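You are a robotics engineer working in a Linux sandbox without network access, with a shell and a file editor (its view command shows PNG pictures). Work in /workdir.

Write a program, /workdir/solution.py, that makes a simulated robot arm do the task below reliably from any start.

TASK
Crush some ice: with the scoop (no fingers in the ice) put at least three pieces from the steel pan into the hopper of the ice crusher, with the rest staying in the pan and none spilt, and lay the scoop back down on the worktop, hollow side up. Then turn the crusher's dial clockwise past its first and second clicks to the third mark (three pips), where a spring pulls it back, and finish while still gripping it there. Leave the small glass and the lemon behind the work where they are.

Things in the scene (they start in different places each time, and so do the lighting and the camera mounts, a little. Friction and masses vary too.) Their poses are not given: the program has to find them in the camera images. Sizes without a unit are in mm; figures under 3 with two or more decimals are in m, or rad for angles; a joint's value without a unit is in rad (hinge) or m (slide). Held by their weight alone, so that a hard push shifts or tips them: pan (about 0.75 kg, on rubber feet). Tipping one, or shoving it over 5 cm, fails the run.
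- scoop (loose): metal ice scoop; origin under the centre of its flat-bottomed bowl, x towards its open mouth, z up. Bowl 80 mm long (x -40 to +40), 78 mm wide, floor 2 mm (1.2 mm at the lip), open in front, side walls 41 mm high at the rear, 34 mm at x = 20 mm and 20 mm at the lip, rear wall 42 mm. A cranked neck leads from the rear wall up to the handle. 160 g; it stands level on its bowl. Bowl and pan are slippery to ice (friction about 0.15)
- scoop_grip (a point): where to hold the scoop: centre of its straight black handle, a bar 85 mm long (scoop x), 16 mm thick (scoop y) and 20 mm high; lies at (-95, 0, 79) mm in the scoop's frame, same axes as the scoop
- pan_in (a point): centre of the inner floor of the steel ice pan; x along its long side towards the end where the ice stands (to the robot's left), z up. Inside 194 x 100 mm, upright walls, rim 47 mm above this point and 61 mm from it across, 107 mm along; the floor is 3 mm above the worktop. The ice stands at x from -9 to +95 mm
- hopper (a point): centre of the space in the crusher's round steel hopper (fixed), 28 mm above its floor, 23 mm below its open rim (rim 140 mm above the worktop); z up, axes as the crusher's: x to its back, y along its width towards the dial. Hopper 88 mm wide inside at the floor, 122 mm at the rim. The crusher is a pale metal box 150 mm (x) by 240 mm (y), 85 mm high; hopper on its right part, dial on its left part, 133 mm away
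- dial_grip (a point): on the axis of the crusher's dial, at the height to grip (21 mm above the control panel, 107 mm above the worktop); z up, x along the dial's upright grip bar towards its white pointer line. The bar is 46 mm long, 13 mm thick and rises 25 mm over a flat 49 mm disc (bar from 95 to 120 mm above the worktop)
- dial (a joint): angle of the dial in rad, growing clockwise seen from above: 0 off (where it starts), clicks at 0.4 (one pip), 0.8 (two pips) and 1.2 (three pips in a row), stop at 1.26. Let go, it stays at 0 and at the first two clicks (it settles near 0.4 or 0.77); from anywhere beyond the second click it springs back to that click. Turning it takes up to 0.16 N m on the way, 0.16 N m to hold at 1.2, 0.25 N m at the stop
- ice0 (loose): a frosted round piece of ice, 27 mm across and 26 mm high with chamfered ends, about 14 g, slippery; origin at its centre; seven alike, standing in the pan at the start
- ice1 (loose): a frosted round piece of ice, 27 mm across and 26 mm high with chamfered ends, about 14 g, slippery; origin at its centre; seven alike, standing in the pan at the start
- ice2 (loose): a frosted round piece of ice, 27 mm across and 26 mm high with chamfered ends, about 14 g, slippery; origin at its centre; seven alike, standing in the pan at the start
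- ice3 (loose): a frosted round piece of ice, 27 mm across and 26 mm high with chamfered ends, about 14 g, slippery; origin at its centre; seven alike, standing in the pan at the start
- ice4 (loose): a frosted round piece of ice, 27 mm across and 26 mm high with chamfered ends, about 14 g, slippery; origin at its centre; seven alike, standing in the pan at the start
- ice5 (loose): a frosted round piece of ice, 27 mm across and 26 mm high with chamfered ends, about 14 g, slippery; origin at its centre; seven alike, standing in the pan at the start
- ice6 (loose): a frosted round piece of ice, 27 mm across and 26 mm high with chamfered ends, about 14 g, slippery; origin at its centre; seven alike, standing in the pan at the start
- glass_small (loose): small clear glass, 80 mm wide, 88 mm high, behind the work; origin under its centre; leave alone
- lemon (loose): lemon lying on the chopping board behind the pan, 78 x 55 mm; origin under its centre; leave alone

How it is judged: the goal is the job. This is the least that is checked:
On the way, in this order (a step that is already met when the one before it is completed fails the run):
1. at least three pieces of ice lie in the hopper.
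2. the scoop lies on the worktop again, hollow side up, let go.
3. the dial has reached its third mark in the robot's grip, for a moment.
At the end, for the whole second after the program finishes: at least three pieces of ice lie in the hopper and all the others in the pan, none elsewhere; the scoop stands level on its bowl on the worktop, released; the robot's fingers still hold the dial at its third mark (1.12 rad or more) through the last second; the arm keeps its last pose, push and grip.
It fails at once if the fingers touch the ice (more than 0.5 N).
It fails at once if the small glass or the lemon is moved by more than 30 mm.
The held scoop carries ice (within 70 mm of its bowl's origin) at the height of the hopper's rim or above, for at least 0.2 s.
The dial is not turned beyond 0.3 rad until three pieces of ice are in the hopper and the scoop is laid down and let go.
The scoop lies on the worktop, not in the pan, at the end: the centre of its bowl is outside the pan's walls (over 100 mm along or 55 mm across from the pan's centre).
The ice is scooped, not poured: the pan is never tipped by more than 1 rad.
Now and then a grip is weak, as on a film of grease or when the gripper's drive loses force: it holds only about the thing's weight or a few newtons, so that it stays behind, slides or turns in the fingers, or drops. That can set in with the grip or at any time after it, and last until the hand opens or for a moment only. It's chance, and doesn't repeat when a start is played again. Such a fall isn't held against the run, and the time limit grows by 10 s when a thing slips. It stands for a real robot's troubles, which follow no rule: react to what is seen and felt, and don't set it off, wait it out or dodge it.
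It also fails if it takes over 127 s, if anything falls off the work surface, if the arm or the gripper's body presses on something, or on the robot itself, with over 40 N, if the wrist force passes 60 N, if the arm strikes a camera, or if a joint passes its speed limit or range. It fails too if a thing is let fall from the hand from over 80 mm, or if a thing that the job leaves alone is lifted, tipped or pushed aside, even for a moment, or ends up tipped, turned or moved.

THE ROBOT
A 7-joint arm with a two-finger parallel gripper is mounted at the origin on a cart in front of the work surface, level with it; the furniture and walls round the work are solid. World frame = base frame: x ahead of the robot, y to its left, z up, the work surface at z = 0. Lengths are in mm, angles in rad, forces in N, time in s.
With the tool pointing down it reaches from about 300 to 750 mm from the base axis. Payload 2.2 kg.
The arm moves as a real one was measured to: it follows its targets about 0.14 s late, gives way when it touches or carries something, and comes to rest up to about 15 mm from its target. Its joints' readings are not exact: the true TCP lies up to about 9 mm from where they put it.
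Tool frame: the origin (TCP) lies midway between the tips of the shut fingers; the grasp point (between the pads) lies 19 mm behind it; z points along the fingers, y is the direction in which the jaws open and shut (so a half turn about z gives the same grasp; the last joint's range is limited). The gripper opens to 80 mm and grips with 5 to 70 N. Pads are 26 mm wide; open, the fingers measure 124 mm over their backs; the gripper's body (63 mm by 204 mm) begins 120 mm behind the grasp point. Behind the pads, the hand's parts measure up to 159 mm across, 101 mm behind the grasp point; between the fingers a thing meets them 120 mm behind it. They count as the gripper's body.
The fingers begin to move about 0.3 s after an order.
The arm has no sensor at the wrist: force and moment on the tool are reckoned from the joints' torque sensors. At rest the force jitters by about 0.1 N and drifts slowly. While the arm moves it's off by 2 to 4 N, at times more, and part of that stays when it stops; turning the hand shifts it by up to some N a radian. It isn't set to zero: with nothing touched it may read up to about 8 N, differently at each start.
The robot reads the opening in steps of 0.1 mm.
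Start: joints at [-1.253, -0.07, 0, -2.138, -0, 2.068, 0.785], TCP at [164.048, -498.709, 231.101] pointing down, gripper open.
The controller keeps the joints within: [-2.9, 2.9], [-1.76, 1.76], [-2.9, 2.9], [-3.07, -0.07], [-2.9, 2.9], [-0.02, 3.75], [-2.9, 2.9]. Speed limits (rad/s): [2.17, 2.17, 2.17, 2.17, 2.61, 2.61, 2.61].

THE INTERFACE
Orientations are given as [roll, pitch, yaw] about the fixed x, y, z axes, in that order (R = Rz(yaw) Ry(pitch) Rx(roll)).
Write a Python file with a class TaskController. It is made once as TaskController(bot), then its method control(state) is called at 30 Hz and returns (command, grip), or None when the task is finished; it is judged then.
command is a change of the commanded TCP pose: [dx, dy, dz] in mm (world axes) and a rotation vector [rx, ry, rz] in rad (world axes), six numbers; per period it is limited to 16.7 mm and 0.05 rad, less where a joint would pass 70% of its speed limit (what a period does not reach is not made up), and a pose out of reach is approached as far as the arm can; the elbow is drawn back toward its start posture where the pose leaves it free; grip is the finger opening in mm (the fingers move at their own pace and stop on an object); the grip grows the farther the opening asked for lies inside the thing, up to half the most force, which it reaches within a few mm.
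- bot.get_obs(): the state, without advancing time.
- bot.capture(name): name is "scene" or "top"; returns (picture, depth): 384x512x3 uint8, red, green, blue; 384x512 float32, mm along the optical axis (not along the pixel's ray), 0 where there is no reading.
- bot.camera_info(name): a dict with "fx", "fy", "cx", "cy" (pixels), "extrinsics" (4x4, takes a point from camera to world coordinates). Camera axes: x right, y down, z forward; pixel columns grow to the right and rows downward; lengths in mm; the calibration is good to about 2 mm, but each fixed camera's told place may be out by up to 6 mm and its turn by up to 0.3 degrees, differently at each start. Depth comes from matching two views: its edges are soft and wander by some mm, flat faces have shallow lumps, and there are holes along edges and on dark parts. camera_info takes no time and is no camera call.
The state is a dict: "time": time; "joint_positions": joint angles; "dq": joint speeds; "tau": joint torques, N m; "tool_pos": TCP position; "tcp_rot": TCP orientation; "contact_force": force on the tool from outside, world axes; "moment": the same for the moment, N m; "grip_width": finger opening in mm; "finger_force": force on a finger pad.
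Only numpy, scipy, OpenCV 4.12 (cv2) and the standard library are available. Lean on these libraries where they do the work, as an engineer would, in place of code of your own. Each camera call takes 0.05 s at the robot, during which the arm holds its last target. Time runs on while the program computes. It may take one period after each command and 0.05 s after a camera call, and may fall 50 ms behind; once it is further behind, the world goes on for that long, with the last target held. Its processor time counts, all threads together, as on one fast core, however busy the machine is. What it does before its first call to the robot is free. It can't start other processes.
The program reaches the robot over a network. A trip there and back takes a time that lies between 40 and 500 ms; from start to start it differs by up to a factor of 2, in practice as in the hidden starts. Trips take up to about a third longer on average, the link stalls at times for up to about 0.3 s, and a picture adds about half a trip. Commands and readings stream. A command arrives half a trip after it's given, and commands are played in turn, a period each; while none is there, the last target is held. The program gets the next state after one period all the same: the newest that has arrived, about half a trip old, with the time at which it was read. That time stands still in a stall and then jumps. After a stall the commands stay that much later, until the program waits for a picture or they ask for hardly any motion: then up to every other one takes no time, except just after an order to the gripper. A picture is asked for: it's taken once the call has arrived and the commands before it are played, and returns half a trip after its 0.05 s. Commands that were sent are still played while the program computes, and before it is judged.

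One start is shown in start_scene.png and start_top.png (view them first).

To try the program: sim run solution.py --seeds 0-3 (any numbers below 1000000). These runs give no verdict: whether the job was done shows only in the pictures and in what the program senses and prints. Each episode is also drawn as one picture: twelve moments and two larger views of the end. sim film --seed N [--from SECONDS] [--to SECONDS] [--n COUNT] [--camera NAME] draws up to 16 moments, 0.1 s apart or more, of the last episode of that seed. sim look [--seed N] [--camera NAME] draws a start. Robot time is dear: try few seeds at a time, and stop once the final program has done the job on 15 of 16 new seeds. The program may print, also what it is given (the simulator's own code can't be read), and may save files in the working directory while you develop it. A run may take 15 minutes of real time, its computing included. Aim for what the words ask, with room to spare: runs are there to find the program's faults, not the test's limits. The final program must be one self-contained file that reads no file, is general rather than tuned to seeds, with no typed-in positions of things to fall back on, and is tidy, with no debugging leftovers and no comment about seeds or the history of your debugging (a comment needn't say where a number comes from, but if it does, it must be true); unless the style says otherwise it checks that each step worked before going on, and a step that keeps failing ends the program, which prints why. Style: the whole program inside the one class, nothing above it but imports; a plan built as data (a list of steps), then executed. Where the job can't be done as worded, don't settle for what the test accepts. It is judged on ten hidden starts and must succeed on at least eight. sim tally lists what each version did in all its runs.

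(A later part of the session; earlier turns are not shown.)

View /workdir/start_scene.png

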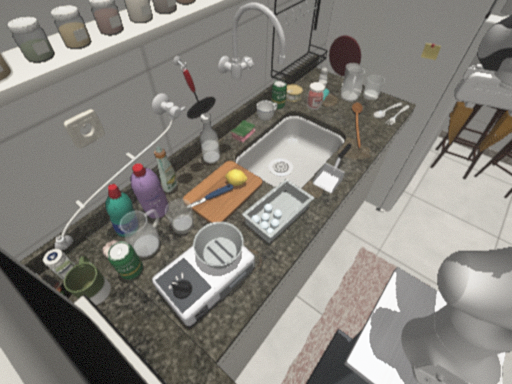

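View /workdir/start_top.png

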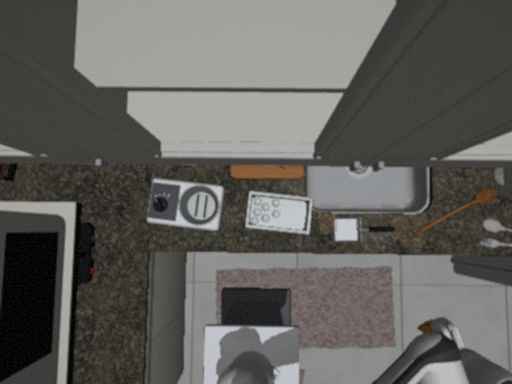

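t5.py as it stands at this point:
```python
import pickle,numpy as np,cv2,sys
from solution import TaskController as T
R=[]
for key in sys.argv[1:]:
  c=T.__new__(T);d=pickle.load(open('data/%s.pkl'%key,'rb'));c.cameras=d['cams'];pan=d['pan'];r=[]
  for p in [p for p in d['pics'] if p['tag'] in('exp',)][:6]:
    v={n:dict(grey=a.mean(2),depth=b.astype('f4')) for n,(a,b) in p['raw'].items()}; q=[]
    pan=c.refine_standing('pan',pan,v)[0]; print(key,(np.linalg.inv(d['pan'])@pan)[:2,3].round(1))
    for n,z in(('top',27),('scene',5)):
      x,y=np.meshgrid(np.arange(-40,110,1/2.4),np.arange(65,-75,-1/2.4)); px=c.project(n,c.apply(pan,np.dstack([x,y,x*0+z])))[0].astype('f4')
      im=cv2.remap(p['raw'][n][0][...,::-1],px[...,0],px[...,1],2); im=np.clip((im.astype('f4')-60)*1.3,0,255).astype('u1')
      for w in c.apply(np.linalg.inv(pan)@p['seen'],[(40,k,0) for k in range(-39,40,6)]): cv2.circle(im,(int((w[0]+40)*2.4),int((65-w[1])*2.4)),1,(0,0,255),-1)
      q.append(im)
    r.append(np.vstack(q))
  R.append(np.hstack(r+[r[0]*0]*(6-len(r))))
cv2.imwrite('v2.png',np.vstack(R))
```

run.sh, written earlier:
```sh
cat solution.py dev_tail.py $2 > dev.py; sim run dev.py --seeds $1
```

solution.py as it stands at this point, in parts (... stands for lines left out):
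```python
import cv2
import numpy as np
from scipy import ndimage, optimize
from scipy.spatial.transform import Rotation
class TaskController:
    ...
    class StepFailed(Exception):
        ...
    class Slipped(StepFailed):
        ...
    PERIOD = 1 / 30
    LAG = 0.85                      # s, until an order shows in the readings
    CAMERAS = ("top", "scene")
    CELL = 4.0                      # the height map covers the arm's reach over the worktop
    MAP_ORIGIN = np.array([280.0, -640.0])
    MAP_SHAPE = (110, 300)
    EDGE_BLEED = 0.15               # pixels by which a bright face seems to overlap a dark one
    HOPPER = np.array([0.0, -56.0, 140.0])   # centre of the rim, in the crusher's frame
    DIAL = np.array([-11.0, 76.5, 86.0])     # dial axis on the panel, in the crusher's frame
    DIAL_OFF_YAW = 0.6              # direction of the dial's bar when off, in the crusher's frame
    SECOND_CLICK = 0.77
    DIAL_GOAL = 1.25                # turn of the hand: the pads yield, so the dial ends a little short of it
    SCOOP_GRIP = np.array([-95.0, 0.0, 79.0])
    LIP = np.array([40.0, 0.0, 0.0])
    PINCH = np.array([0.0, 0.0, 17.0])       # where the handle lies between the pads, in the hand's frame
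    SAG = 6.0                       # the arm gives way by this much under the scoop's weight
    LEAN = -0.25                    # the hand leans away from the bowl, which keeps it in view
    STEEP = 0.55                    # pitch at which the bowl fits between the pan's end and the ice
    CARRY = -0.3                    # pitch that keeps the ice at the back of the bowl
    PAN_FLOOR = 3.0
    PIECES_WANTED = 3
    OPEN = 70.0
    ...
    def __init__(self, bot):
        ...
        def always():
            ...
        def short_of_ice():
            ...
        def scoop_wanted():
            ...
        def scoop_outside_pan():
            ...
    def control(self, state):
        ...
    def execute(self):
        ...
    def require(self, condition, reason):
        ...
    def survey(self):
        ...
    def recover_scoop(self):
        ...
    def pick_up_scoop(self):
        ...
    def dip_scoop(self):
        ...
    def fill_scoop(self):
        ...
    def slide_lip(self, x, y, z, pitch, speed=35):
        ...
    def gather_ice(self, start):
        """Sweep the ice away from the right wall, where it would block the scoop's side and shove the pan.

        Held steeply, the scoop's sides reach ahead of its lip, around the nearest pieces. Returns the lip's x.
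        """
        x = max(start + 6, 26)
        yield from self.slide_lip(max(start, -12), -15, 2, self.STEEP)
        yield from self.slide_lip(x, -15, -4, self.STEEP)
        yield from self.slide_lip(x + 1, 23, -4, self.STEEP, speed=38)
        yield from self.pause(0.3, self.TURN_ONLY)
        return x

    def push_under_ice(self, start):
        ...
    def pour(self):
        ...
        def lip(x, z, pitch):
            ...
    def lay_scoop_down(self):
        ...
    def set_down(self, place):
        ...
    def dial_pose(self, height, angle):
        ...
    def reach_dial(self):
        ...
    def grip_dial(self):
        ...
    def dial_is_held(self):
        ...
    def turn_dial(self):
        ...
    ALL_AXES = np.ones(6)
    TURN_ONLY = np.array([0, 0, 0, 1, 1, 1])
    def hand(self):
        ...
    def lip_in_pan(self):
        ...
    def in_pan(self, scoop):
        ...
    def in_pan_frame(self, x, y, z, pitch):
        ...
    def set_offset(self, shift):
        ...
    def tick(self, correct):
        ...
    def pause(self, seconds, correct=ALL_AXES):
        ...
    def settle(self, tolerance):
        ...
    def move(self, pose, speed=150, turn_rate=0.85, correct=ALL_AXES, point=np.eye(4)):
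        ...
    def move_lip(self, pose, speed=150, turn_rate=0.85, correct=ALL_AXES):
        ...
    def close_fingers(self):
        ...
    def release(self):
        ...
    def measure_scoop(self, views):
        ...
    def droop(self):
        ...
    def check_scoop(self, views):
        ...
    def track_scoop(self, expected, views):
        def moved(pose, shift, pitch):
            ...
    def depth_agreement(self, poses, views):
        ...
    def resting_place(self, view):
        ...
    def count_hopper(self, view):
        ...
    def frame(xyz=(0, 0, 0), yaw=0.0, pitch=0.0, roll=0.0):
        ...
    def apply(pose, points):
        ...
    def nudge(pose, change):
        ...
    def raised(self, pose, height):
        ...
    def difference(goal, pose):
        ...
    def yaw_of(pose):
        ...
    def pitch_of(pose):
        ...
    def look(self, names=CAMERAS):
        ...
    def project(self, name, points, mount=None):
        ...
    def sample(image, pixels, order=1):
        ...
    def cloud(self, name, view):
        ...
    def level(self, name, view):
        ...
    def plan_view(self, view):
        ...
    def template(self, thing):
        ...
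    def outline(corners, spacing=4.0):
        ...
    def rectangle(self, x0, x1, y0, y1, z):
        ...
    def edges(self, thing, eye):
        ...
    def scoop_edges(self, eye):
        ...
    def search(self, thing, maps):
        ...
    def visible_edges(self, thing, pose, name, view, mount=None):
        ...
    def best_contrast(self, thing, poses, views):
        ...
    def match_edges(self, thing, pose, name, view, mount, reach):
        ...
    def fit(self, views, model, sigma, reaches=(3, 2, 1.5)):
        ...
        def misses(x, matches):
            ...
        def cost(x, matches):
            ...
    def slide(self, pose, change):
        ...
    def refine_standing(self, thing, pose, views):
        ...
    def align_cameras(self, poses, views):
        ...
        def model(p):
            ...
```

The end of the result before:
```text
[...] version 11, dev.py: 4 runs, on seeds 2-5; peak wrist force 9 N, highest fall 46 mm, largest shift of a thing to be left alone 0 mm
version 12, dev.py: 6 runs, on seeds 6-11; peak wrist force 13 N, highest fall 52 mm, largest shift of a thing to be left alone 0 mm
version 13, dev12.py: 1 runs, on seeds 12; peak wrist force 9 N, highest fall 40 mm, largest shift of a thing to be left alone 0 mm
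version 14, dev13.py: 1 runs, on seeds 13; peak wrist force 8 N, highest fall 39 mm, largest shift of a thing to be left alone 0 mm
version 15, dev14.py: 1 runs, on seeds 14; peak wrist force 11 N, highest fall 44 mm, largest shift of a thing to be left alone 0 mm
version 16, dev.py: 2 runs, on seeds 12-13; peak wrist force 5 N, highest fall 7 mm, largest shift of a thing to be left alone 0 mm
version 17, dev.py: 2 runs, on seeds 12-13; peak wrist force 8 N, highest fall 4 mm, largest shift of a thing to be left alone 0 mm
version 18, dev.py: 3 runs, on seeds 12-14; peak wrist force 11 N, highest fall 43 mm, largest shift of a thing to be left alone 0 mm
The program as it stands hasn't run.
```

```bash
cd /workdir && sed -n 298,586p solution.py
```

```bash
cd /workdir && cat dev_tail.py fin.py; sh run.sh 15-18
```

```text
        self.scoop, support = self.refine_standing("scoop", self.rest, self.look())
        self.require(support > 100, "the scoop does not stand where it was put")

    def set_down(self, place):
        """Stand the scoop at place and let go. One that hangs mouth down is levelled by rolling it over its lip."""
        droop = max(self.droop() - 0.15, 0)
        landing = place @ self.frame(self.LIP, pitch=droop)
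        lip = self.goal @ self.in_hand @ self.frame(self.LIP)
        if np.linalg.norm(lip[:2, 3] - landing[:2, 3]) > 100:
            by_hopper = np.linalg.norm(lip[:2, 3] - self.apply(self.crusher, self.HOPPER)[:2]) < 130
            height = max(lip[2, 3], 180 if by_hopper else 85)
            yield from self.move_lip(self.raised(lip, height - lip[2, 3]), speed=90)
            yield from self.move_lip(self.raised(landing, height))
        yield from self.move_lip(self.raised(landing, 14), speed=70)
        yield from self.settle(6)
        self.set_offset([*self.offset[:2], 0])
        yield from self.move_lip(self.raised(landing, -1), speed=30, correct=self.TURN_ONLY)
        if droop:
            self.in_hand = self.frame(self.PINCH, pitch=-droop) @ self.frame(-self.PINCH) @ self.in_hand
            yield from self.move_lip(self.raised(place, -8) @ self.frame(self.LIP),
                                     speed=55, correct=self.TURN_ONLY)
        yield from self.pause(self.LAG, self.TURN_ONLY)
        yield from self.release()

    def dial_pose(self, height, angle):
        return self.crusher @ self.frame(self.DIAL + (0, 0, height), self.DIAL_OFF_YAW - angle)

    def reach_dial(self):
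        """Lower the open fingers around the dial until they rest on the panel, which tells their true height."""
        yield from self.move(self.raised(self.goal, max(185 - self.goal[2, 3], 0)))
        yield from self.move(self.dial_pose(110, 0), speed=260)
        yield from self.move(self.dial_pose(45, 0), speed=80)
        yield from self.settle(7)
        yield from self.move(self.dial_pose(10, 0), speed=50)
        yield from self.move(self.dial_pose(-14, 0), speed=25, correct=self.TURN_ONLY)
        yield from self.pause(self.LAG, self.TURN_ONLY)
        self.panel_height = self.hand()[2, 3] - self.DIAL[2]
        self.require(self.panel_height < 14, "the fingers came down on something above the panel")

    def grip_dial(self):
        """Close the fingers on the bar just above the disc, wherever the spring has left it."""
        yield from self.release()
        pose = self.dial_pose(self.panel_height + 15, min(self.dial_angle, self.SECOND_CLICK))
        yield from self.move(pose, speed=50, correct=self.TURN_ONLY)
        yield from self.settle(4)
        yield from self.close_fingers()
        self.require(self.dial_is_held(), "the fingers did not close firmly on the dial's bar")

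    def dial_is_held(self):
        return 9 < self.state["grip_width"] < 14 and self.state["finger_force"] > 20

    def turn_dial(self):
        """Turn about where the bar has drawn the hand. Had the dial stayed behind, it would spread the fingers."""
        axis = self.hand()[:3, 3]
        self.set_offset([0, 0, self.offset[2]])
        off = self.yaw_of(self.crusher) + self.DIAL_OFF_YAW
        yield from self.move(self.frame(axis, off - self.DIAL_GOAL), turn_rate=0.5, correct=self.TURN_ONLY)
        yield from self.pause(self.LAG + 1, self.TURN_ONLY)
        self.dial_angle = off - self.yaw_of(self.hand())
        self.require(self.dial_is_held(), "the grip on the dial gave way")
        self.require(self.dial_angle > 1.19, f"the dial only reached {self.dial_angle:.2f} rad")

    # -------------------------------------------------------------- motion

    ALL_AXES = np.ones(6)
    TURN_ONLY = np.array([0, 0, 0, 1, 1, 1])

    def hand(self):
        roll, pitch, yaw = self.state["tcp_rot"]
        return self.frame(self.state["tool_pos"], yaw, pitch, roll - np.pi)

    def lip_in_pan(self):
        return self.apply(np.linalg.inv(self.pan) @ self.hand() @ self.in_hand, self.LIP)

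    def in_pan(self, scoop):
        return bool(np.all(abs(self.apply(np.linalg.inv(self.pan), scoop[:3, 3])[:2]) < (105, 60)))

    def in_pan_frame(self, x, y, z, pitch):
        """A pose given relative to the centre of the pan's floor."""
        return self.pan @ self.frame((x, y, z + self.PAN_FLOOR), pitch=pitch)

    def set_offset(self, shift):
        """Replace the integrated position correction, without a jump in the command."""
        self.goal = self.frame(self.offset[:3] - shift) @ self.goal
        self.offset[:3] = shift

    def tick(self, correct):
        """One period. Sag and sticking joints are integrated away along the axes marked in correct.

        The readings are late, so they are compared with the nearest of the recent goals.
        """
        self.recent_goals = self.recent_goals[-30:] + [self.goal]
        hand = self.hand()
        gaps = (np.array(self.recent_goals) - hand)[:, :3] * [150, 150, 150, 1]
        error = self.difference(self.recent_goals[np.argmin(np.sum(gaps ** 2, axis=(1, 2)))], hand)
        limit = np.repeat([20, 0.08], 3)
        self.offset = np.clip(self.offset + 1.1 * self.elapsed * correct * error.clip(-limit / 2, limit / 2),
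                              -limit, limit)
        yield self.nudge(self.goal, self.offset)
        if self.holding and self.state["grip_width"] < 10:
            self.holding = False
            raise self.Slipped("the scoop fell out of the fingers")
        if self.state["finger_force"] > 15:
            self.firm_at = self.state["time"]
        elif self.holding and not self.carry_on and self.state["time"] > self.firm_at + 0.4:
            raise self.Slipped("the fingers lost their force")

    def pause(self, seconds, correct=ALL_AXES):
        end = self.bot.get_obs()["time"] + seconds
        while self.state["time"] < end:
            yield from self.tick(correct)

    def settle(self, tolerance):
        """Wait until the hand has arrived within tolerance mm, or for three seconds at most."""
        yield from self.pause(self.LAG)
        end = self.state["time"] + 2.2
        while self.state["time"] < end:
            error = self.difference(self.goal, self.hand())
            if max(np.linalg.norm(error[:3]), 150 * np.linalg.norm(error[3:])) < tolerance:
                return
            yield from self.tick(self.ALL_AXES)

    def move(self, pose, speed=150, turn_rate=0.85, correct=ALL_AXES, point=np.eye(4)):
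        """Take a frame fixed in the hand to pose, in a straight line with a smooth start and stop."""
        start, end = (np.r_[p[:3, 3], Rotation.from_matrix(p[:3, :3]).as_euler("ZYX")]
                      for p in (self.goal @ point, pose))
        way = end - start
        duration = max(np.linalg.norm(way[:3]) / speed, np.linalg.norm(way[3:]) / turn_rate, 0.3)
        for s in np.linspace(0, 1, round(duration / self.PERIOD) + 1)[1:]:
            now = start + way * s * s * (3 - 2 * s)
            self.goal = self.frame(now[:3], *now[3:]) @ np.linalg.inv(point)
            yield from self.tick(correct)

    def move_lip(self, pose, speed=150, turn_rate=0.85, correct=ALL_AXES):
        yield from self.move(pose, speed, turn_rate, correct, self.in_hand @ self.frame(self.LIP))

    def close_fingers(self):
        self.opening = 0.0
        end = self.state["time"] + 2.0
        while self.state["finger_force"] < 30 and self.state["time"] < end:
            yield from self.tick(0)
        yield from self.pause(0.3, 0)

    def release(self):
        self.holding = False
        self.opening = self.OPEN
        end = self.state["time"] + 2.5
        while self.state["grip_width"] < self.OPEN - 10 and self.state["time"] < end:
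            yield from self.tick(0)

    # ---------------------------------------------------------- inspection

    def measure_scoop(self, views):
        """See where the held scoop really is and steer by that from now on. Returns how far it has turned."""
        self.state = self.bot.get_obs()
        expected = self.hand() @ self.in_hand
        seen = self.track_scoop(expected, views)
        self.in_hand = np.linalg.inv(self.hand()) @ seen
        return self.pitch_of(np.linalg.inv(expected) @ seen)

    def droop(self):
        """How far the scoop has turned mouth down in the fingers since it was gripped."""
        return self.pitch_of(self.in_hand) + self.LEAN

    def check_scoop(self, views):
        """A scoop that has turned a little is brought back to its pose. If it turns further, the grip is bad."""
        meant = self.goal @ self.in_hand @ self.frame(self.LIP)
        turn = self.measure_scoop(views)
        if abs(turn) > 0.05 and abs(self.droop()) < 0.3:
            yield from self.move_lip(meant, speed=40, turn_rate=0.3)
            yield from self.settle(10)
            turn = self.measure_scoop(self.look())
        if abs(turn) > 0.05 or abs(self.droop()) > 0.3:
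            raise self.Slipped(f"the scoop has turned by {self.droop():.2f} rad in the fingers")

    def track_scoop(self, expected, views):
        def moved(pose, shift, pitch):
            return pose @ self.frame(self.SCOOP_GRIP + shift, pitch=pitch) @ self.frame(-self.SCOOP_GRIP)

        changes = [(slide, pitch) for slide in (0, 15, 30) for pitch in np.arange(-8, 27) * 0.05]
        poses = np.array([moved(expected, 0, pitch) @ self.frame((slide, 0, 0)) for slide, pitch in changes])
        scores = self.depth_agreement(poses, views)
        pose = poses[np.argmax(scores)]
        if self.depth_agreement(expected[None], views)[0] > scores.max() - 0.35:
            pose = expected
        steps = np.arange(-12, 13, 3)
        shifts = np.array([(x, y, z) for x in steps for y in steps for z in (-6, -3, 0, 3, 6)])
        poses = np.repeat(pose[None], len(shifts), axis=0)
        poses[:, :3, 3] += shifts
        pose = self.best_contrast("scoop", poses, views)
        fitted, _, support = self.fit(views, lambda p: ({"scoop": moved(pose, p[:3], p[3])}, {}),
                                      np.array([2, 2, 1, 0.008]), reaches=(1.5, 1.5))
        return fitted["scoop"]

    def depth_agreement(self, poses, views):
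        """For each pose, how much of the scoop's floor the depth confirms, less how much it sees through."""
        floor = np.array([(x, y, 2) for x in range(-28, 33, 12) for y in range(-27, 28, 9)])
        world = np.einsum("nij,pj->npi", poses[:, :3, :3], floor) + poses[:, None, :3, 3]
        score = 0
        for name, view in views.items():
            pixels, distance = self.project(name, world + (0, 0, self.level(name, view)))
            beyond = self.sample(view["depth"], pixels, order=0) - distance
            score = score + np.mean(np.exp(-(beyond / 10) ** 2) - (beyond > 16), axis=1)
        return score

    def resting_place(self, view):
        """The scoop's first place, moved to the middle of the flat worktop there, away from any edge."""
        points = self.cloud("top", view)[0]
        away = points - self.scoop[:3, 3] - (0, 0, self.level("top", view))
        flat = away[np.all(abs(away) < (130, 40, 14), axis=1), 0]
        return self.slide(self.scoop, (np.mean(np.percentile(flat, [2, 98])), 0, 0))

    def count_hopper(self, view):
        """Pieces in the hopper: the bumps that have appeared in the scene camera's depth since the survey."""
        x, y = np.mgrid[-56:57:2, -56:57:2]
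        points = self.apply(self.crusher, self.HOPPER + np.dstack([x, y, np.full(x.shape, -30)]))
        pixels = self.project("scene", points)[0]
        before, now = (self.sample(depth, pixels, order=0) for depth in (self.empty_hopper, view["depth"]))
        inside = np.hypot(x, y) < 46
        valid = (before > 0) & (now > 0) & (before - now < 70)
        self.require(valid[inside].mean() > 0.7, "the hopper cannot be seen")
        rise, weight = (ndimage.gaussian_filter(a, 1.5) for a in ((before - now) * valid, valid * 1.0))
        rise *= inside / np.maximum(weight, 0.5)
        count = 0
        while rise.max() > 21:
            peak = np.argmax(rise)
            rise[np.hypot(x - x.flat[peak], y - y.flat[peak]) < 22] = 0
            count += 1
        return count

    # ------------------------------------------------------------ geometry

    @staticmethod
    def frame(xyz=(0, 0, 0), yaw=0.0, pitch=0.0, roll=0.0):
        """Homogeneous transform. A positive pitch dips the x axis."""
        pose = np.eye(4)
        pose[:3, :3] = Rotation.from_euler("xyz", [roll, pitch, yaw]).as_matrix()
        pose[:3, 3] = xyz
        return pose

    @staticmethod
    def apply(pose, points):
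        return np.asarray(points, float) @ pose[:3, :3].T + pose[:3, 3]

    @staticmethod
    def nudge(pose, change):
        """The pose shifted by change[:3] and turned about its origin by change[3:], world axes."""
        moved = pose.copy()
        moved[:3, 3] += change[:3]
        moved[:3, :3] = Rotation.from_rotvec(change[3:]).as_matrix() @ pose[:3, :3]
        return moved

    def raised(self, pose, height):
        return self.frame((0, 0, height)) @ pose

    @staticmethod
    def difference(goal, pose):
        """The change that nudges pose onto goal."""
        turn = Rotation.from_matrix(goal[:3, :3] @ pose[:3, :3].T).as_rotvec()
        return np.r_[goal[:3, 3] - pose[:3, 3], turn]

    @staticmethod
    def yaw_of(pose):
        return np.arctan2(pose[1, 0], pose[0, 0])

    @staticmethod
    def pitch_of(pose):
        return np.arctan2(-pose[2, 0], pose[2, 2])

    # ------------------------------------------------------------- cameras

    def look(self, names=CAMERAS):
        views = {}
        for name in names:
            picture, depth = self.bot.capture(name)
            views[name] = {"grey": picture.mean(2, dtype=np.float32), "depth": depth}
        return views

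    def project(self, name, points, mount=None):
        """Pixel (column, row) and depth of world points."""
        camera = self.cameras[name]
        mount = camera["extrinsics"] if mount is None else mount
        p = (points - mount[:3, 3]) @ mount[:3, :3]
        pixels = p[..., :2] / p[..., 2:] * [camera["fx"], camera["fy"]] + [camera["cx"], camera["cy"]]
        return pixels, p[..., 2]

    @staticmethod
    def sample(image, pixels, order=1):
        return ndimage.map_coordinates(image, [pixels[..., 1], pixels[..., 0]], order=order, mode="nearest")
```

```text

Base = TaskController
class TaskController(Base):
    def __init__(s, bot):
        super().__init__(bot); np.set_printoptions(suppress=True,linewidth=200,precision=2)
        s.log=[]; s.pics=[]; s.tag=''; s.key='%d'%(abs(s.cameras['top']['extrinsics'][0,3])*1000)
        s.plan=[(p[0],s.wrap(p[0],p[1]))+tuple(p[2:]) for p in s.plan]
    def wrap(s,n,f):
        def g():
            s.tag=n; print('[%s %.1f]'%(n,s.state['time'])); yield from f()
        return g
    def look(s,*a):
        names=a[0] if a else s.CAMERAS; raw={n:s.bot.capture(n) for n in names}
        s.pics.append(dict(tag=s.tag,t=s.state['time'],raw={n:(p,d.astype('f2')) for n,(p,d) in raw.items()},hand=s.hand()))
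        return {n:{'grey':p.mean(2,dtype=np.float32),'depth':d} for n,(p,d) in raw.items()}
    def track_scoop(s,e,v):
        r=super().track_scoop(e,v); s.pics[-1].update(exp=e,seen=r)
        q=r[0] if isinstance(r,tuple) else r; s.pics[-1]['seen']=q
        d=np.linalg.inv(e)@q; print('   track %.1f'%s.state['time'],d[:3,3].round(1),'pitch %.3f'%s.pitch_of(d),'agree',s.depth_agreement(np.array([e,q]),v), r[1:] if isinstance(r,tuple) else ''); return r
    def count_hopper(s,v):
        n=super().count_hopper(v); print('   count',n); return n
    def refine_standing(s,th,p,v):
        r=super().refine_standing(th,p,v)
        if s.tag!='survey': print('   stand',th,(np.linalg.inv(p)@r[0])[:2,3].round(1),'%.2f'%(s.yaw_of(r[0])-s.yaw_of(p)),r[1])
        return r
    def pause(s,T,*a):
        yield from super().pause(T,*a)
        if T==.6: print('   ref F %.1f'%(s.state['contact_force']@s.pan[:3,0]))
    def lip_in_pan(s):
        r=super().lip_in_pan(); print('   lip %.1f'%s.state['time'],r.round(1),'F %.1f'%(s.state['contact_force']@s.pan[:3,0])); return r
    def dial_is_held(s):
        print('   dial z %.1f w %.1f f %.0f ang %.3f'%(s.hand()[2,3],s.state['grip_width'],s.state['finger_force'],s.yaw_of(s.crusher)+.6-s.yaw_of(s.hand()))); return super().dial_is_held()
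    def control(s,st):
        try: r=super().control(st)
        except Exception:
            import traceback; traceback.print_exc(); r=None
        s.log.append((s.tag,st,s.goal,s.offset.copy(),getattr(s,'in_hand',None),s.opening))
        if r is None or False:
            import pickle; print('key',s.key)
            pickle.dump(dict(log=s.log,pics=s.pics,cams=s.cameras,pan=s.pan,crusher=s.crusher,rest=s.rest),open('/workdir/data/r%s.pkl'%s.key,'wb')); s.key=''
        return r
import pickle,numpy as np,cv2,sys
from solution import TaskController as T
R=[];Q=[]
for key in sys.argv[1:]:
  c=T.__new__(T);d=pickle.load(open('data/r%s.pkl'%key,'rb'));c.cameras=d['cams'];p=d['pics'][-1]
  def crop(p,n,X,w,h,s):
    u,v=c.project(n,X)[0].astype(int); return cv2.resize(p['raw'][n][0][v-h:v+h,u-w:u+w,::-1],None,fx=s,fy=s,interpolation=2),u-w,v-h
  a=crop(p,'top',d['pan'][:3,3]+[0,20,0],130,42,3)[0]; b=crop(p,'scene',c.apply(d['crusher'],c.HOPPER),31,31,4)[0]
  a=np.hstack([a,cv2.resize(b,(252,252))]); cv2.putText(a,key,(4,14),0,.5,(0,255,255)); R.append(a); r=[]
  for tag in('fill scoop','pour'):
    q=[q for q in d['pics'] if q['tag']==tag and 'seen' in q]
    if not q: r+=[np.zeros((280,280,3),'u1')]*2; continue
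    q=q[0]
    for n in c.CAMERAS:
      im,u,v=crop(q,n,c.apply(q['seen'],(-15,0,20)),28,28,5)
      for w in c.visible_edges('scoop',q['seen'],n,dict(depth=q['raw'][n][1].astype('f4')))[1][::2]: cv2.circle(im,(int((w[0]-u+.5)*5),int((w[1]-v+.5)*5)),1,(0,0,255),-1)
      r.append(im)
  Q.append(np.hstack(r))
for L,f in((R,'v.png'),(Q,'v2.png')):
  L+=[L[0]*0]*(len(L)%2); cv2.imwrite(f,np.vstack([np.hstack(L[i:i+2]) for i in range(0,len(L),2)]))
seed 15: ran (74.3 s, 1.18 s of it while the program computed)
  peaks (forces smoothed over 0.04 s; joint_speed as a share of its limit): {'wrist_N': 9.47, 'joint_speed': 0.6}
  printed:
    [survey 0.0]
    [pick up scoop 0.1]
       track 13.7 [-0.6  3.  -0.7] pitch 0.001 agree [1.49 1.52] 
       lip 13.7 [-166.4   42.    74.9] F -5.5
    [dip scoop 13.7]
       stand pan [-0.1 -0.2] 0.00 290
       track 16.9 [-0.2  2.2  0.8] pitch -0.006 agree [1.65 1.49] 
       lip 21.4 [-16.6   1.6  15.6] F -5.5
    [fill scoop 21.4]
       lip 21.4 [-16.6   1.6  15.6] F -5.5
       ref F -4.3
       lip 28.1 [56.5 11.2 -1.3] F -5.1
       lip 29.3 [66.9 11.8 -1.8] F -7.2
       lip 30.5 [68.3 10.4 -1.3] F -8.3
       stand pan [-0.2  0.1] -0.00 270
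       track 35.6 [-4.9 -1.  -6. ] pitch 0.005 agree [0.88 0.87] 
    [pour 35.6]
       track 41.1 [1.  2.8 2.2] pitch 0.001 agree [0.74 0.74] 
       track 49.9 [-0.9 -4.4 -2.4] pitch 0.014 agree [1.38 1.47] 
       count 4
    [lay scoop down 49.9]
       stand scoop [3.6 1.1] 0.01 264
    [reach dial 55.8]
    [grip dial 65.2]
       dial z 104.0 w 10.8 f 35 ang 0.003
    [turn dial 68.3]
       dial z 104.1 w 10.8 f 35 ang 1.236
    72.6 s: done, with about 4 pieces in the hopper.
    key 483737
seed 16: ran (77.8 s, 2.29 s of it while the program computed)
  peaks (forces smoothed over 0.04 s; joint_speed as a share of its limit): {'wrist_N': 11.03, 'joint_speed': 0.61}
  printed:
    [survey 0.0]
    [pick up scoop 0.1]
       track 15.1 [-1.5  2.3 -2.2] pitch 0.009 agree [1.34 1.36] 
       lip 15.1 [-118.5   54.5   72.3] F 9.3
    [dip scoop 15.1]
       stand pan [-0.2 -0.1] 0.00 290
       track 18.2 [-1.7  0.3 -1.8] pitch -0.005 agree [1.55 1.47] 
       lip 23.9 [-15.9   0.8  16.8] F 6.6
    [fill scoop 23.9]
       lip 23.9 [-15.9   0.8  16.8] F 6.6
       ref F 8.6
       lip 30.5 [54.4 11.3 -4.1] F 6.6
       lip 31.8 [65.7 11.2 -4.1] F 7.3
       lip 32.9 [68.2  9.2 -3.1] F 2.6
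       stand pan [ 0.1 -0. ] -0.00 288
       track 38.3 [-9.7  0.8 -1.1] pitch 0.004 agree [0.51 0.63] 
    [pour 38.3]
       track 43.6 [ 2.1  3.8 -2.4] pitch 0.057 agree [0.6  0.73] 
       track 52.4 [-0.7 -6.1 -5. ] pitch 0.011 agree [1.02 1.43] 
       count 4
    [lay scoop down 52.4]
       stand scoop [4.1 2.1] 0.01 202
    [reach dial 58.6]
    [grip dial 67.4]
       dial z 103.3 w 10.8 f 35 ang 0.003
    [turn dial 71.7]
       dial z 103.4 w 10.8 f 35 ang 1.237
    76.1 s: done, with about 4 pieces in the hopper.
    key 477683
seed 17: ran (74.98 s, 1.0 s of it while the program computed)
  peaks (forces smoothed over 0.04 s; joint_speed as a share of its limit): {'wrist_N': 12.29, 'joint_speed': 0.68}
  printed:
    [survey 0.0]
    [pick up scoop 0.1]
       track 12.7 [-1.2  0.4 -2.6] pitch 0.003 agree [1.6  1.69] 
       lip 12.7 [-159.1   -0.6   72.3] F -5.3
    [dip scoop 12.7]
       stand pan [-0.   0.1] -0.00 291
       track 15.6 [-1.3  3.4  1.2] pitch 0.008 agree [1.68 1.7 ] 
       lip 20.1 [-16.3   1.3  15.7] F -5.7
    [fill scoop 20.1]
       lip 20.1 [-16.3   1.3  15.7] F -5.7
       ref F -3.5
       lip 26.7 [57.4 12.7 -2.4] F -5.7
       lip 27.9 [67.4 12.9 -2.8] F -6.0
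       lip 29.1 [68.8 12.2 -2.4] F -7.9
       stand pan [0.1 1. ] -0.00 291
       track 34.1 [-10.9  -1.8  -8.9] pitch 0.157 agree [-0.33  0.88] 
       track 36.7 [ 0.1 -0.2 -0.8] pitch 0.019 agree [0.82 0.84] 
    [pour 36.7]
       track 41.8 [-1.   4.1  1.2] pitch 0.011 agree [0.78 0.79] 
       track 50.4 [ -3.1  -7.2 -10.5] pitch 0.088 agree [0.54 1.41] 
       count 4
    [lay scoop down 50.4]
       stand scoop [11.2  6.1] 0.01 209
    [reach dial 56.7]
    [grip dial 65.1]
       dial z 101.8 w 10.9 f 35 ang 0.005
    [turn dial 69.0]
       dial z 101.9 w 10.9 f 35 ang 1.238
    73.4 s: done, with about 4 pieces in the hopper.
    key 500896
seed 18: ran (78.19 s, 1.23 s of it while the program computed)
  peaks (forces smoothed over 0.04 s; joint_speed as a share of its limit): {'wrist_N': 12.83, 'joint_speed': 0.62}
  printed:
    [survey 0.0]
    [pick up scoop 0.1]
       track 13.6 [-1.4  0.7 -2.4] pitch 0.001 agree [1.7 1.6] 
       lip 13.6 [-186.9   68.7   75.2] F -4.5
    [dip scoop 13.6]
       stand pan [-0.2 -0.1] 0.00 268
       track 17.1 [-0.4  2.8  0.3] pitch -0.001 agree [1.61 1.67] 
       lip 22.2 [-16.4   1.8  16.4] F -5.7
    [fill scoop 22.2]
       lip 22.2 [-16.4   1.8  16.4] F -5.7
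       ref F -4.8
       lip 28.8 [56.6 12.3 -2.6] F -6.2
       lip 30.1 [67.1 12.5 -3.2] F -6.7
       lip 31.1 [68.8 11.8 -2.5] F -10.3
       stand pan [-0.1  2.6] -0.01 269
       track 36.4 [-7.3 -0.6 -5.5] pitch 0.059 agree [0.58 1.05] 
       track 38.9 [-2.3 -0.2 -5. ] pitch -0.004 agree [0.96 0.86] 
    [pour 38.9]
       track 44.0 [3.  3.2 5.4] pitch -0.002 agree [0.86 0.88] 
       track 53.0 [ 0.4 -5.8 -2.7] pitch 0.004 agree [1.65 1.75] 
       count 4
    [lay scoop down 53.0]
       stand scoop [3. 2.] 0.02 213
    [reach dial 59.1]
    [grip dial 67.6]
       dial z 103.6 w 10.8 f 35 ang 0.003
    [turn dial 72.1]
       dial z 103.7 w 10.9 f 35 ang 1.237
    76.5 s: done, with about 4 pieces in the hopper.
    key 474739
seed 15 drawn, picture: /workdir/pics/film_45_15.png
seed 16 drawn, picture: /workdir/pics/film_45_16.png
seed 17 drawn, picture: /workdir/pics/film_45_17.png
seed 18 drawn, picture: /workdir/pics/film_45_18.png
4 run
```

```bash
cd /workdir && python3 fin.py 483737 477683 500896 474739
```

View /workdir/v.png

View /workdir/pics/film_45_17.png

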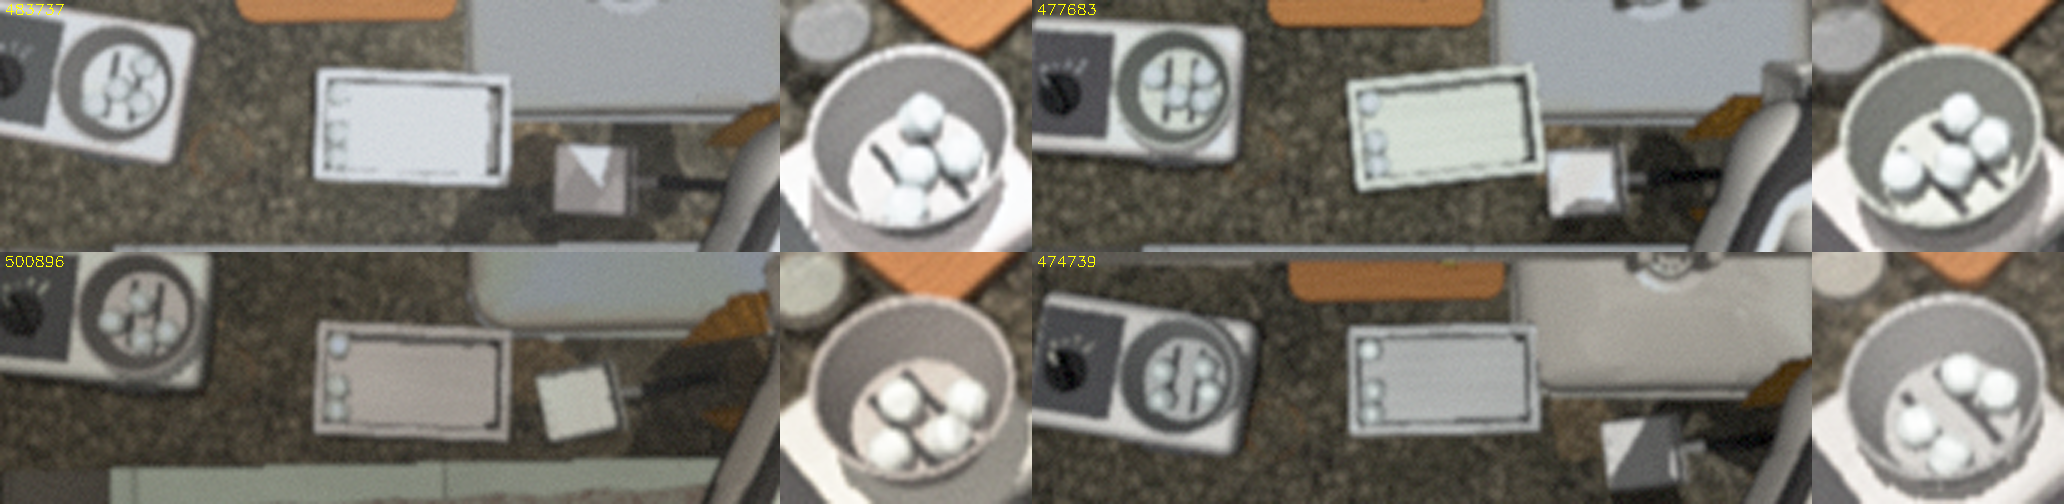

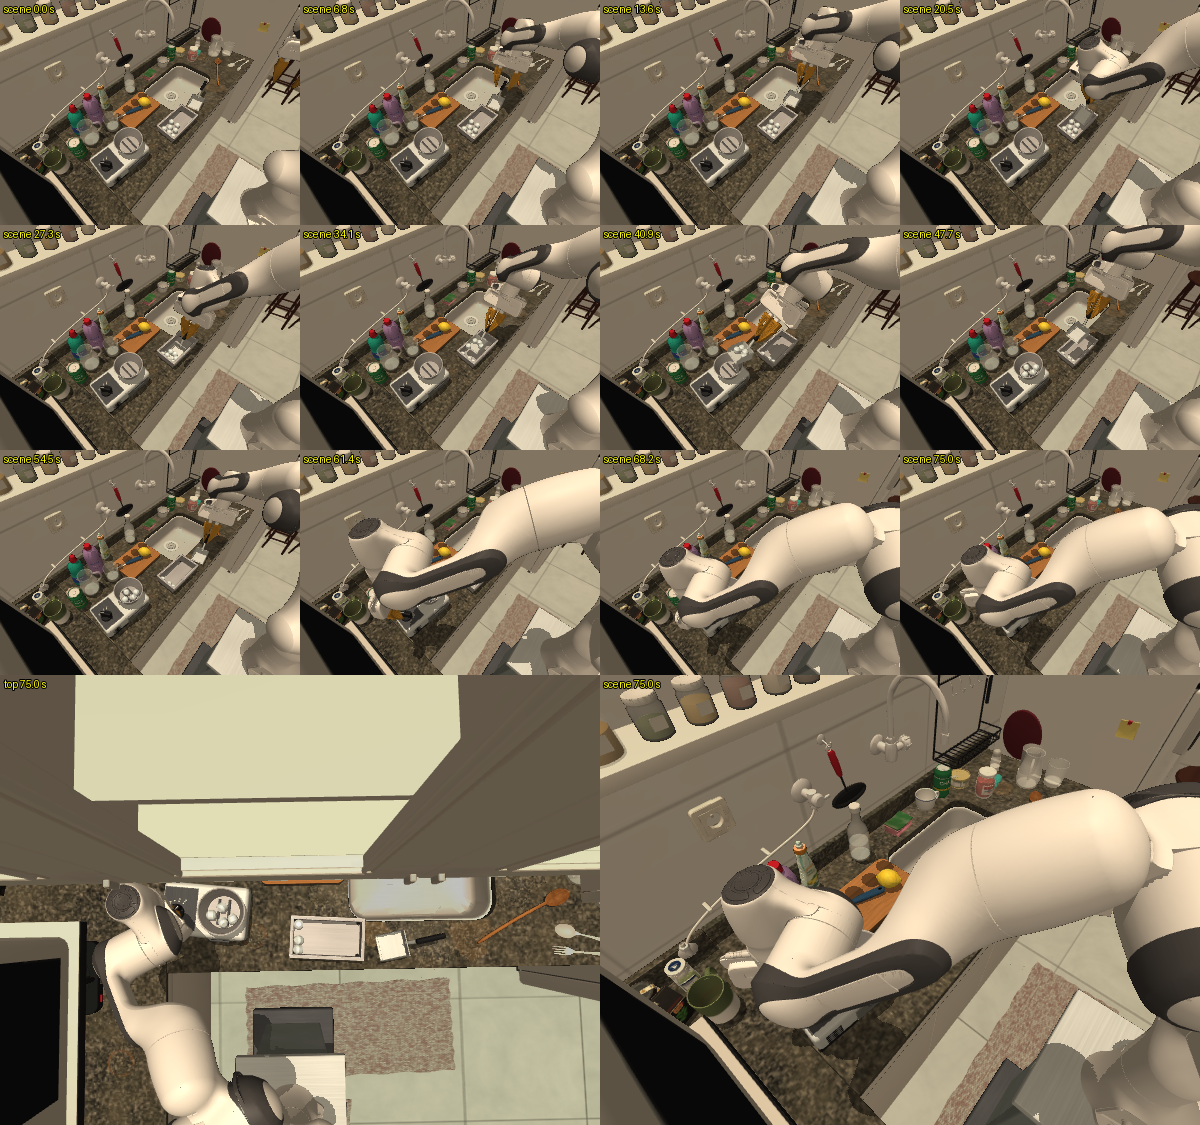

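```bash
cd /workdir && python3 - <<'E'
s=open('solution.py').read()
s=s.replace("x = max(start + 6, 26)","x = max(start - 1, 26)")
s=s.replace('''"""The scoop's first place, moved to the middle of the flat worktop there, away from any edge."""''','''"""The scoop's first place, moved to the middle of the flat worktop there and a little back from the pan."""''')
s=s.replace("return self.slide(self.scoop, (np.mean(np.percentile(flat, [2, 98])), 0, 0))","return self.slide(self.scoop, (np.mean(np.percentile(flat, [2, 98])), 0, 0)) @ self.frame((-15, 0, 0))")
open('solution.py','w').write(s)
E
cat > x2.py <<'E'

Dev=TaskController
class TaskController(Dev):
    n=0
    def gather_ice(s,x):
        s.n+=1; print('   gather',s.n)
        if s.n>1:
            r=yield from super().gather_ice(x)
            s.lip_in_pan(); s.look(); s.pics[-1].update(seen=s.hand()@s.in_hand,tag='exp'); return r
        yield from s.slide_lip(-10,0,-3,.5); yield from s.slide_lip(36,-8,-4,.18); return 26
    def push_under_ice(s,x):
        r=yield from super().push_under_ice(x)
        s.look(); s.pics[-1].update(seen=s.hand()@s.in_hand,tag='exp'); return r
    def fill_scoop(s):
        try: yield from super().fill_scoop()
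        except s.StepFailed as e: print('FAIL',e)
        s.look(); s.pics[-1].update(seen=s.hand()@s.in_hand,tag='exp')
        s.plan[5:]=[]
E
sh run.sh 15-16 x2.py; python3 t5.py r483737 r477683
```

View /workdir/v2.png

```text
seed 15: ran (37.56 s, 1.25 s of it while the program computed)
  peaks (forces smoothed over 0.04 s; joint_speed as a share of its limit): {'wrist_N': 5.24, 'joint_speed': 0.45}
  printed:
    [survey 0.0]
    [pick up scoop 0.1]
       track 13.7 [-0.6  3.  -0.9] pitch 0.002 agree [1.46 1.51] 
       lip 13.7 [-166.    41.9   74.7] F -5.3
    [dip scoop 13.7]
       stand pan [-0.1 -0.1] 0.00 292
       track 16.9 [0.5 3.2 2.5] pitch -0.001 agree [1.51 1.38] 
       lip 21.5 [-16.5   1.7  15.6] F -5.7
    [fill scoop 21.5]
       lip 21.5 [-16.5   1.7  15.6] F -5.7
       gather 1
       ref F -4.8
       lip 26.5 [53.9 12.5 -4. ] F -4.8
       lip 27.8 [66.2 11.9 -4.2] F -4.6
       lip 29.0 [69.2 10.6 -1.6] F -9.6
       stand pan [-0.1  0.1] -0.00 268
       track 35.1 [-5.9 -2.5 -7.8] pitch 0.011 agree [0.75 0.9 ] 
    35.1 s: done, with about 0 pieces in the hopper.
    key 483737
seed 16: ran (42.5 s, 1.06 s of it while the program computed)
  peaks (forces smoothed over 0.04 s; joint_speed as a share of its limit): {'wrist_N': 5.07, 'joint_speed': 0.45}
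  printed:
    [survey 0.0]
    [pick up scoop 0.1]
       track 14.4 [-0.7  1.6 -0.5] pitch 0.014 agree [1.36 1.45] 
       lip 14.4 [-117.    53.5   74.4] F 8.0
    [dip scoop 14.4]
       stand pan [-0.2  0. ] 0.00 290
       track 17.4 [-3.1  1.1 -3.9] pitch -0.008 agree [1.5  1.46] 
       lip 22.9 [-15.7   2.1  16.9] F 8.3
    [fill scoop 22.9]
       lip 22.9 [-15.7   2.1  16.9] F 8.3
       gather 1
       ref F 8.8
       lip 28.0 [52.9 11.2 -5. ] F 6.7
       lip 29.2 [65.9 10.1 -4.9] F 6.7
       lip 30.4 [68.3  9.1 -2.7] F 2.2
       stand pan [-0.  -0.1] 0.00 287
       track 37.1 [-11.2  -0.7  -6.5] pitch 0.106 agree [0.21 0.91] 
       track 39.8 [1.6 1.8 5.1] pitch 0.003 agree [0.98 0.56] 
    39.8 s: done, with about 0 pieces in the hopper.
    key 477683
seed 15 drawn, picture: /workdir/pics/film_47_15.png
seed 16 drawn, picture: /workdir/pics/film_47_16.png
2 run
r483737 [-0.1 -0.2]
r483737 [-0. -0.]
r477683 [0.1 0.3]
r477683 [0.  0.1]
```

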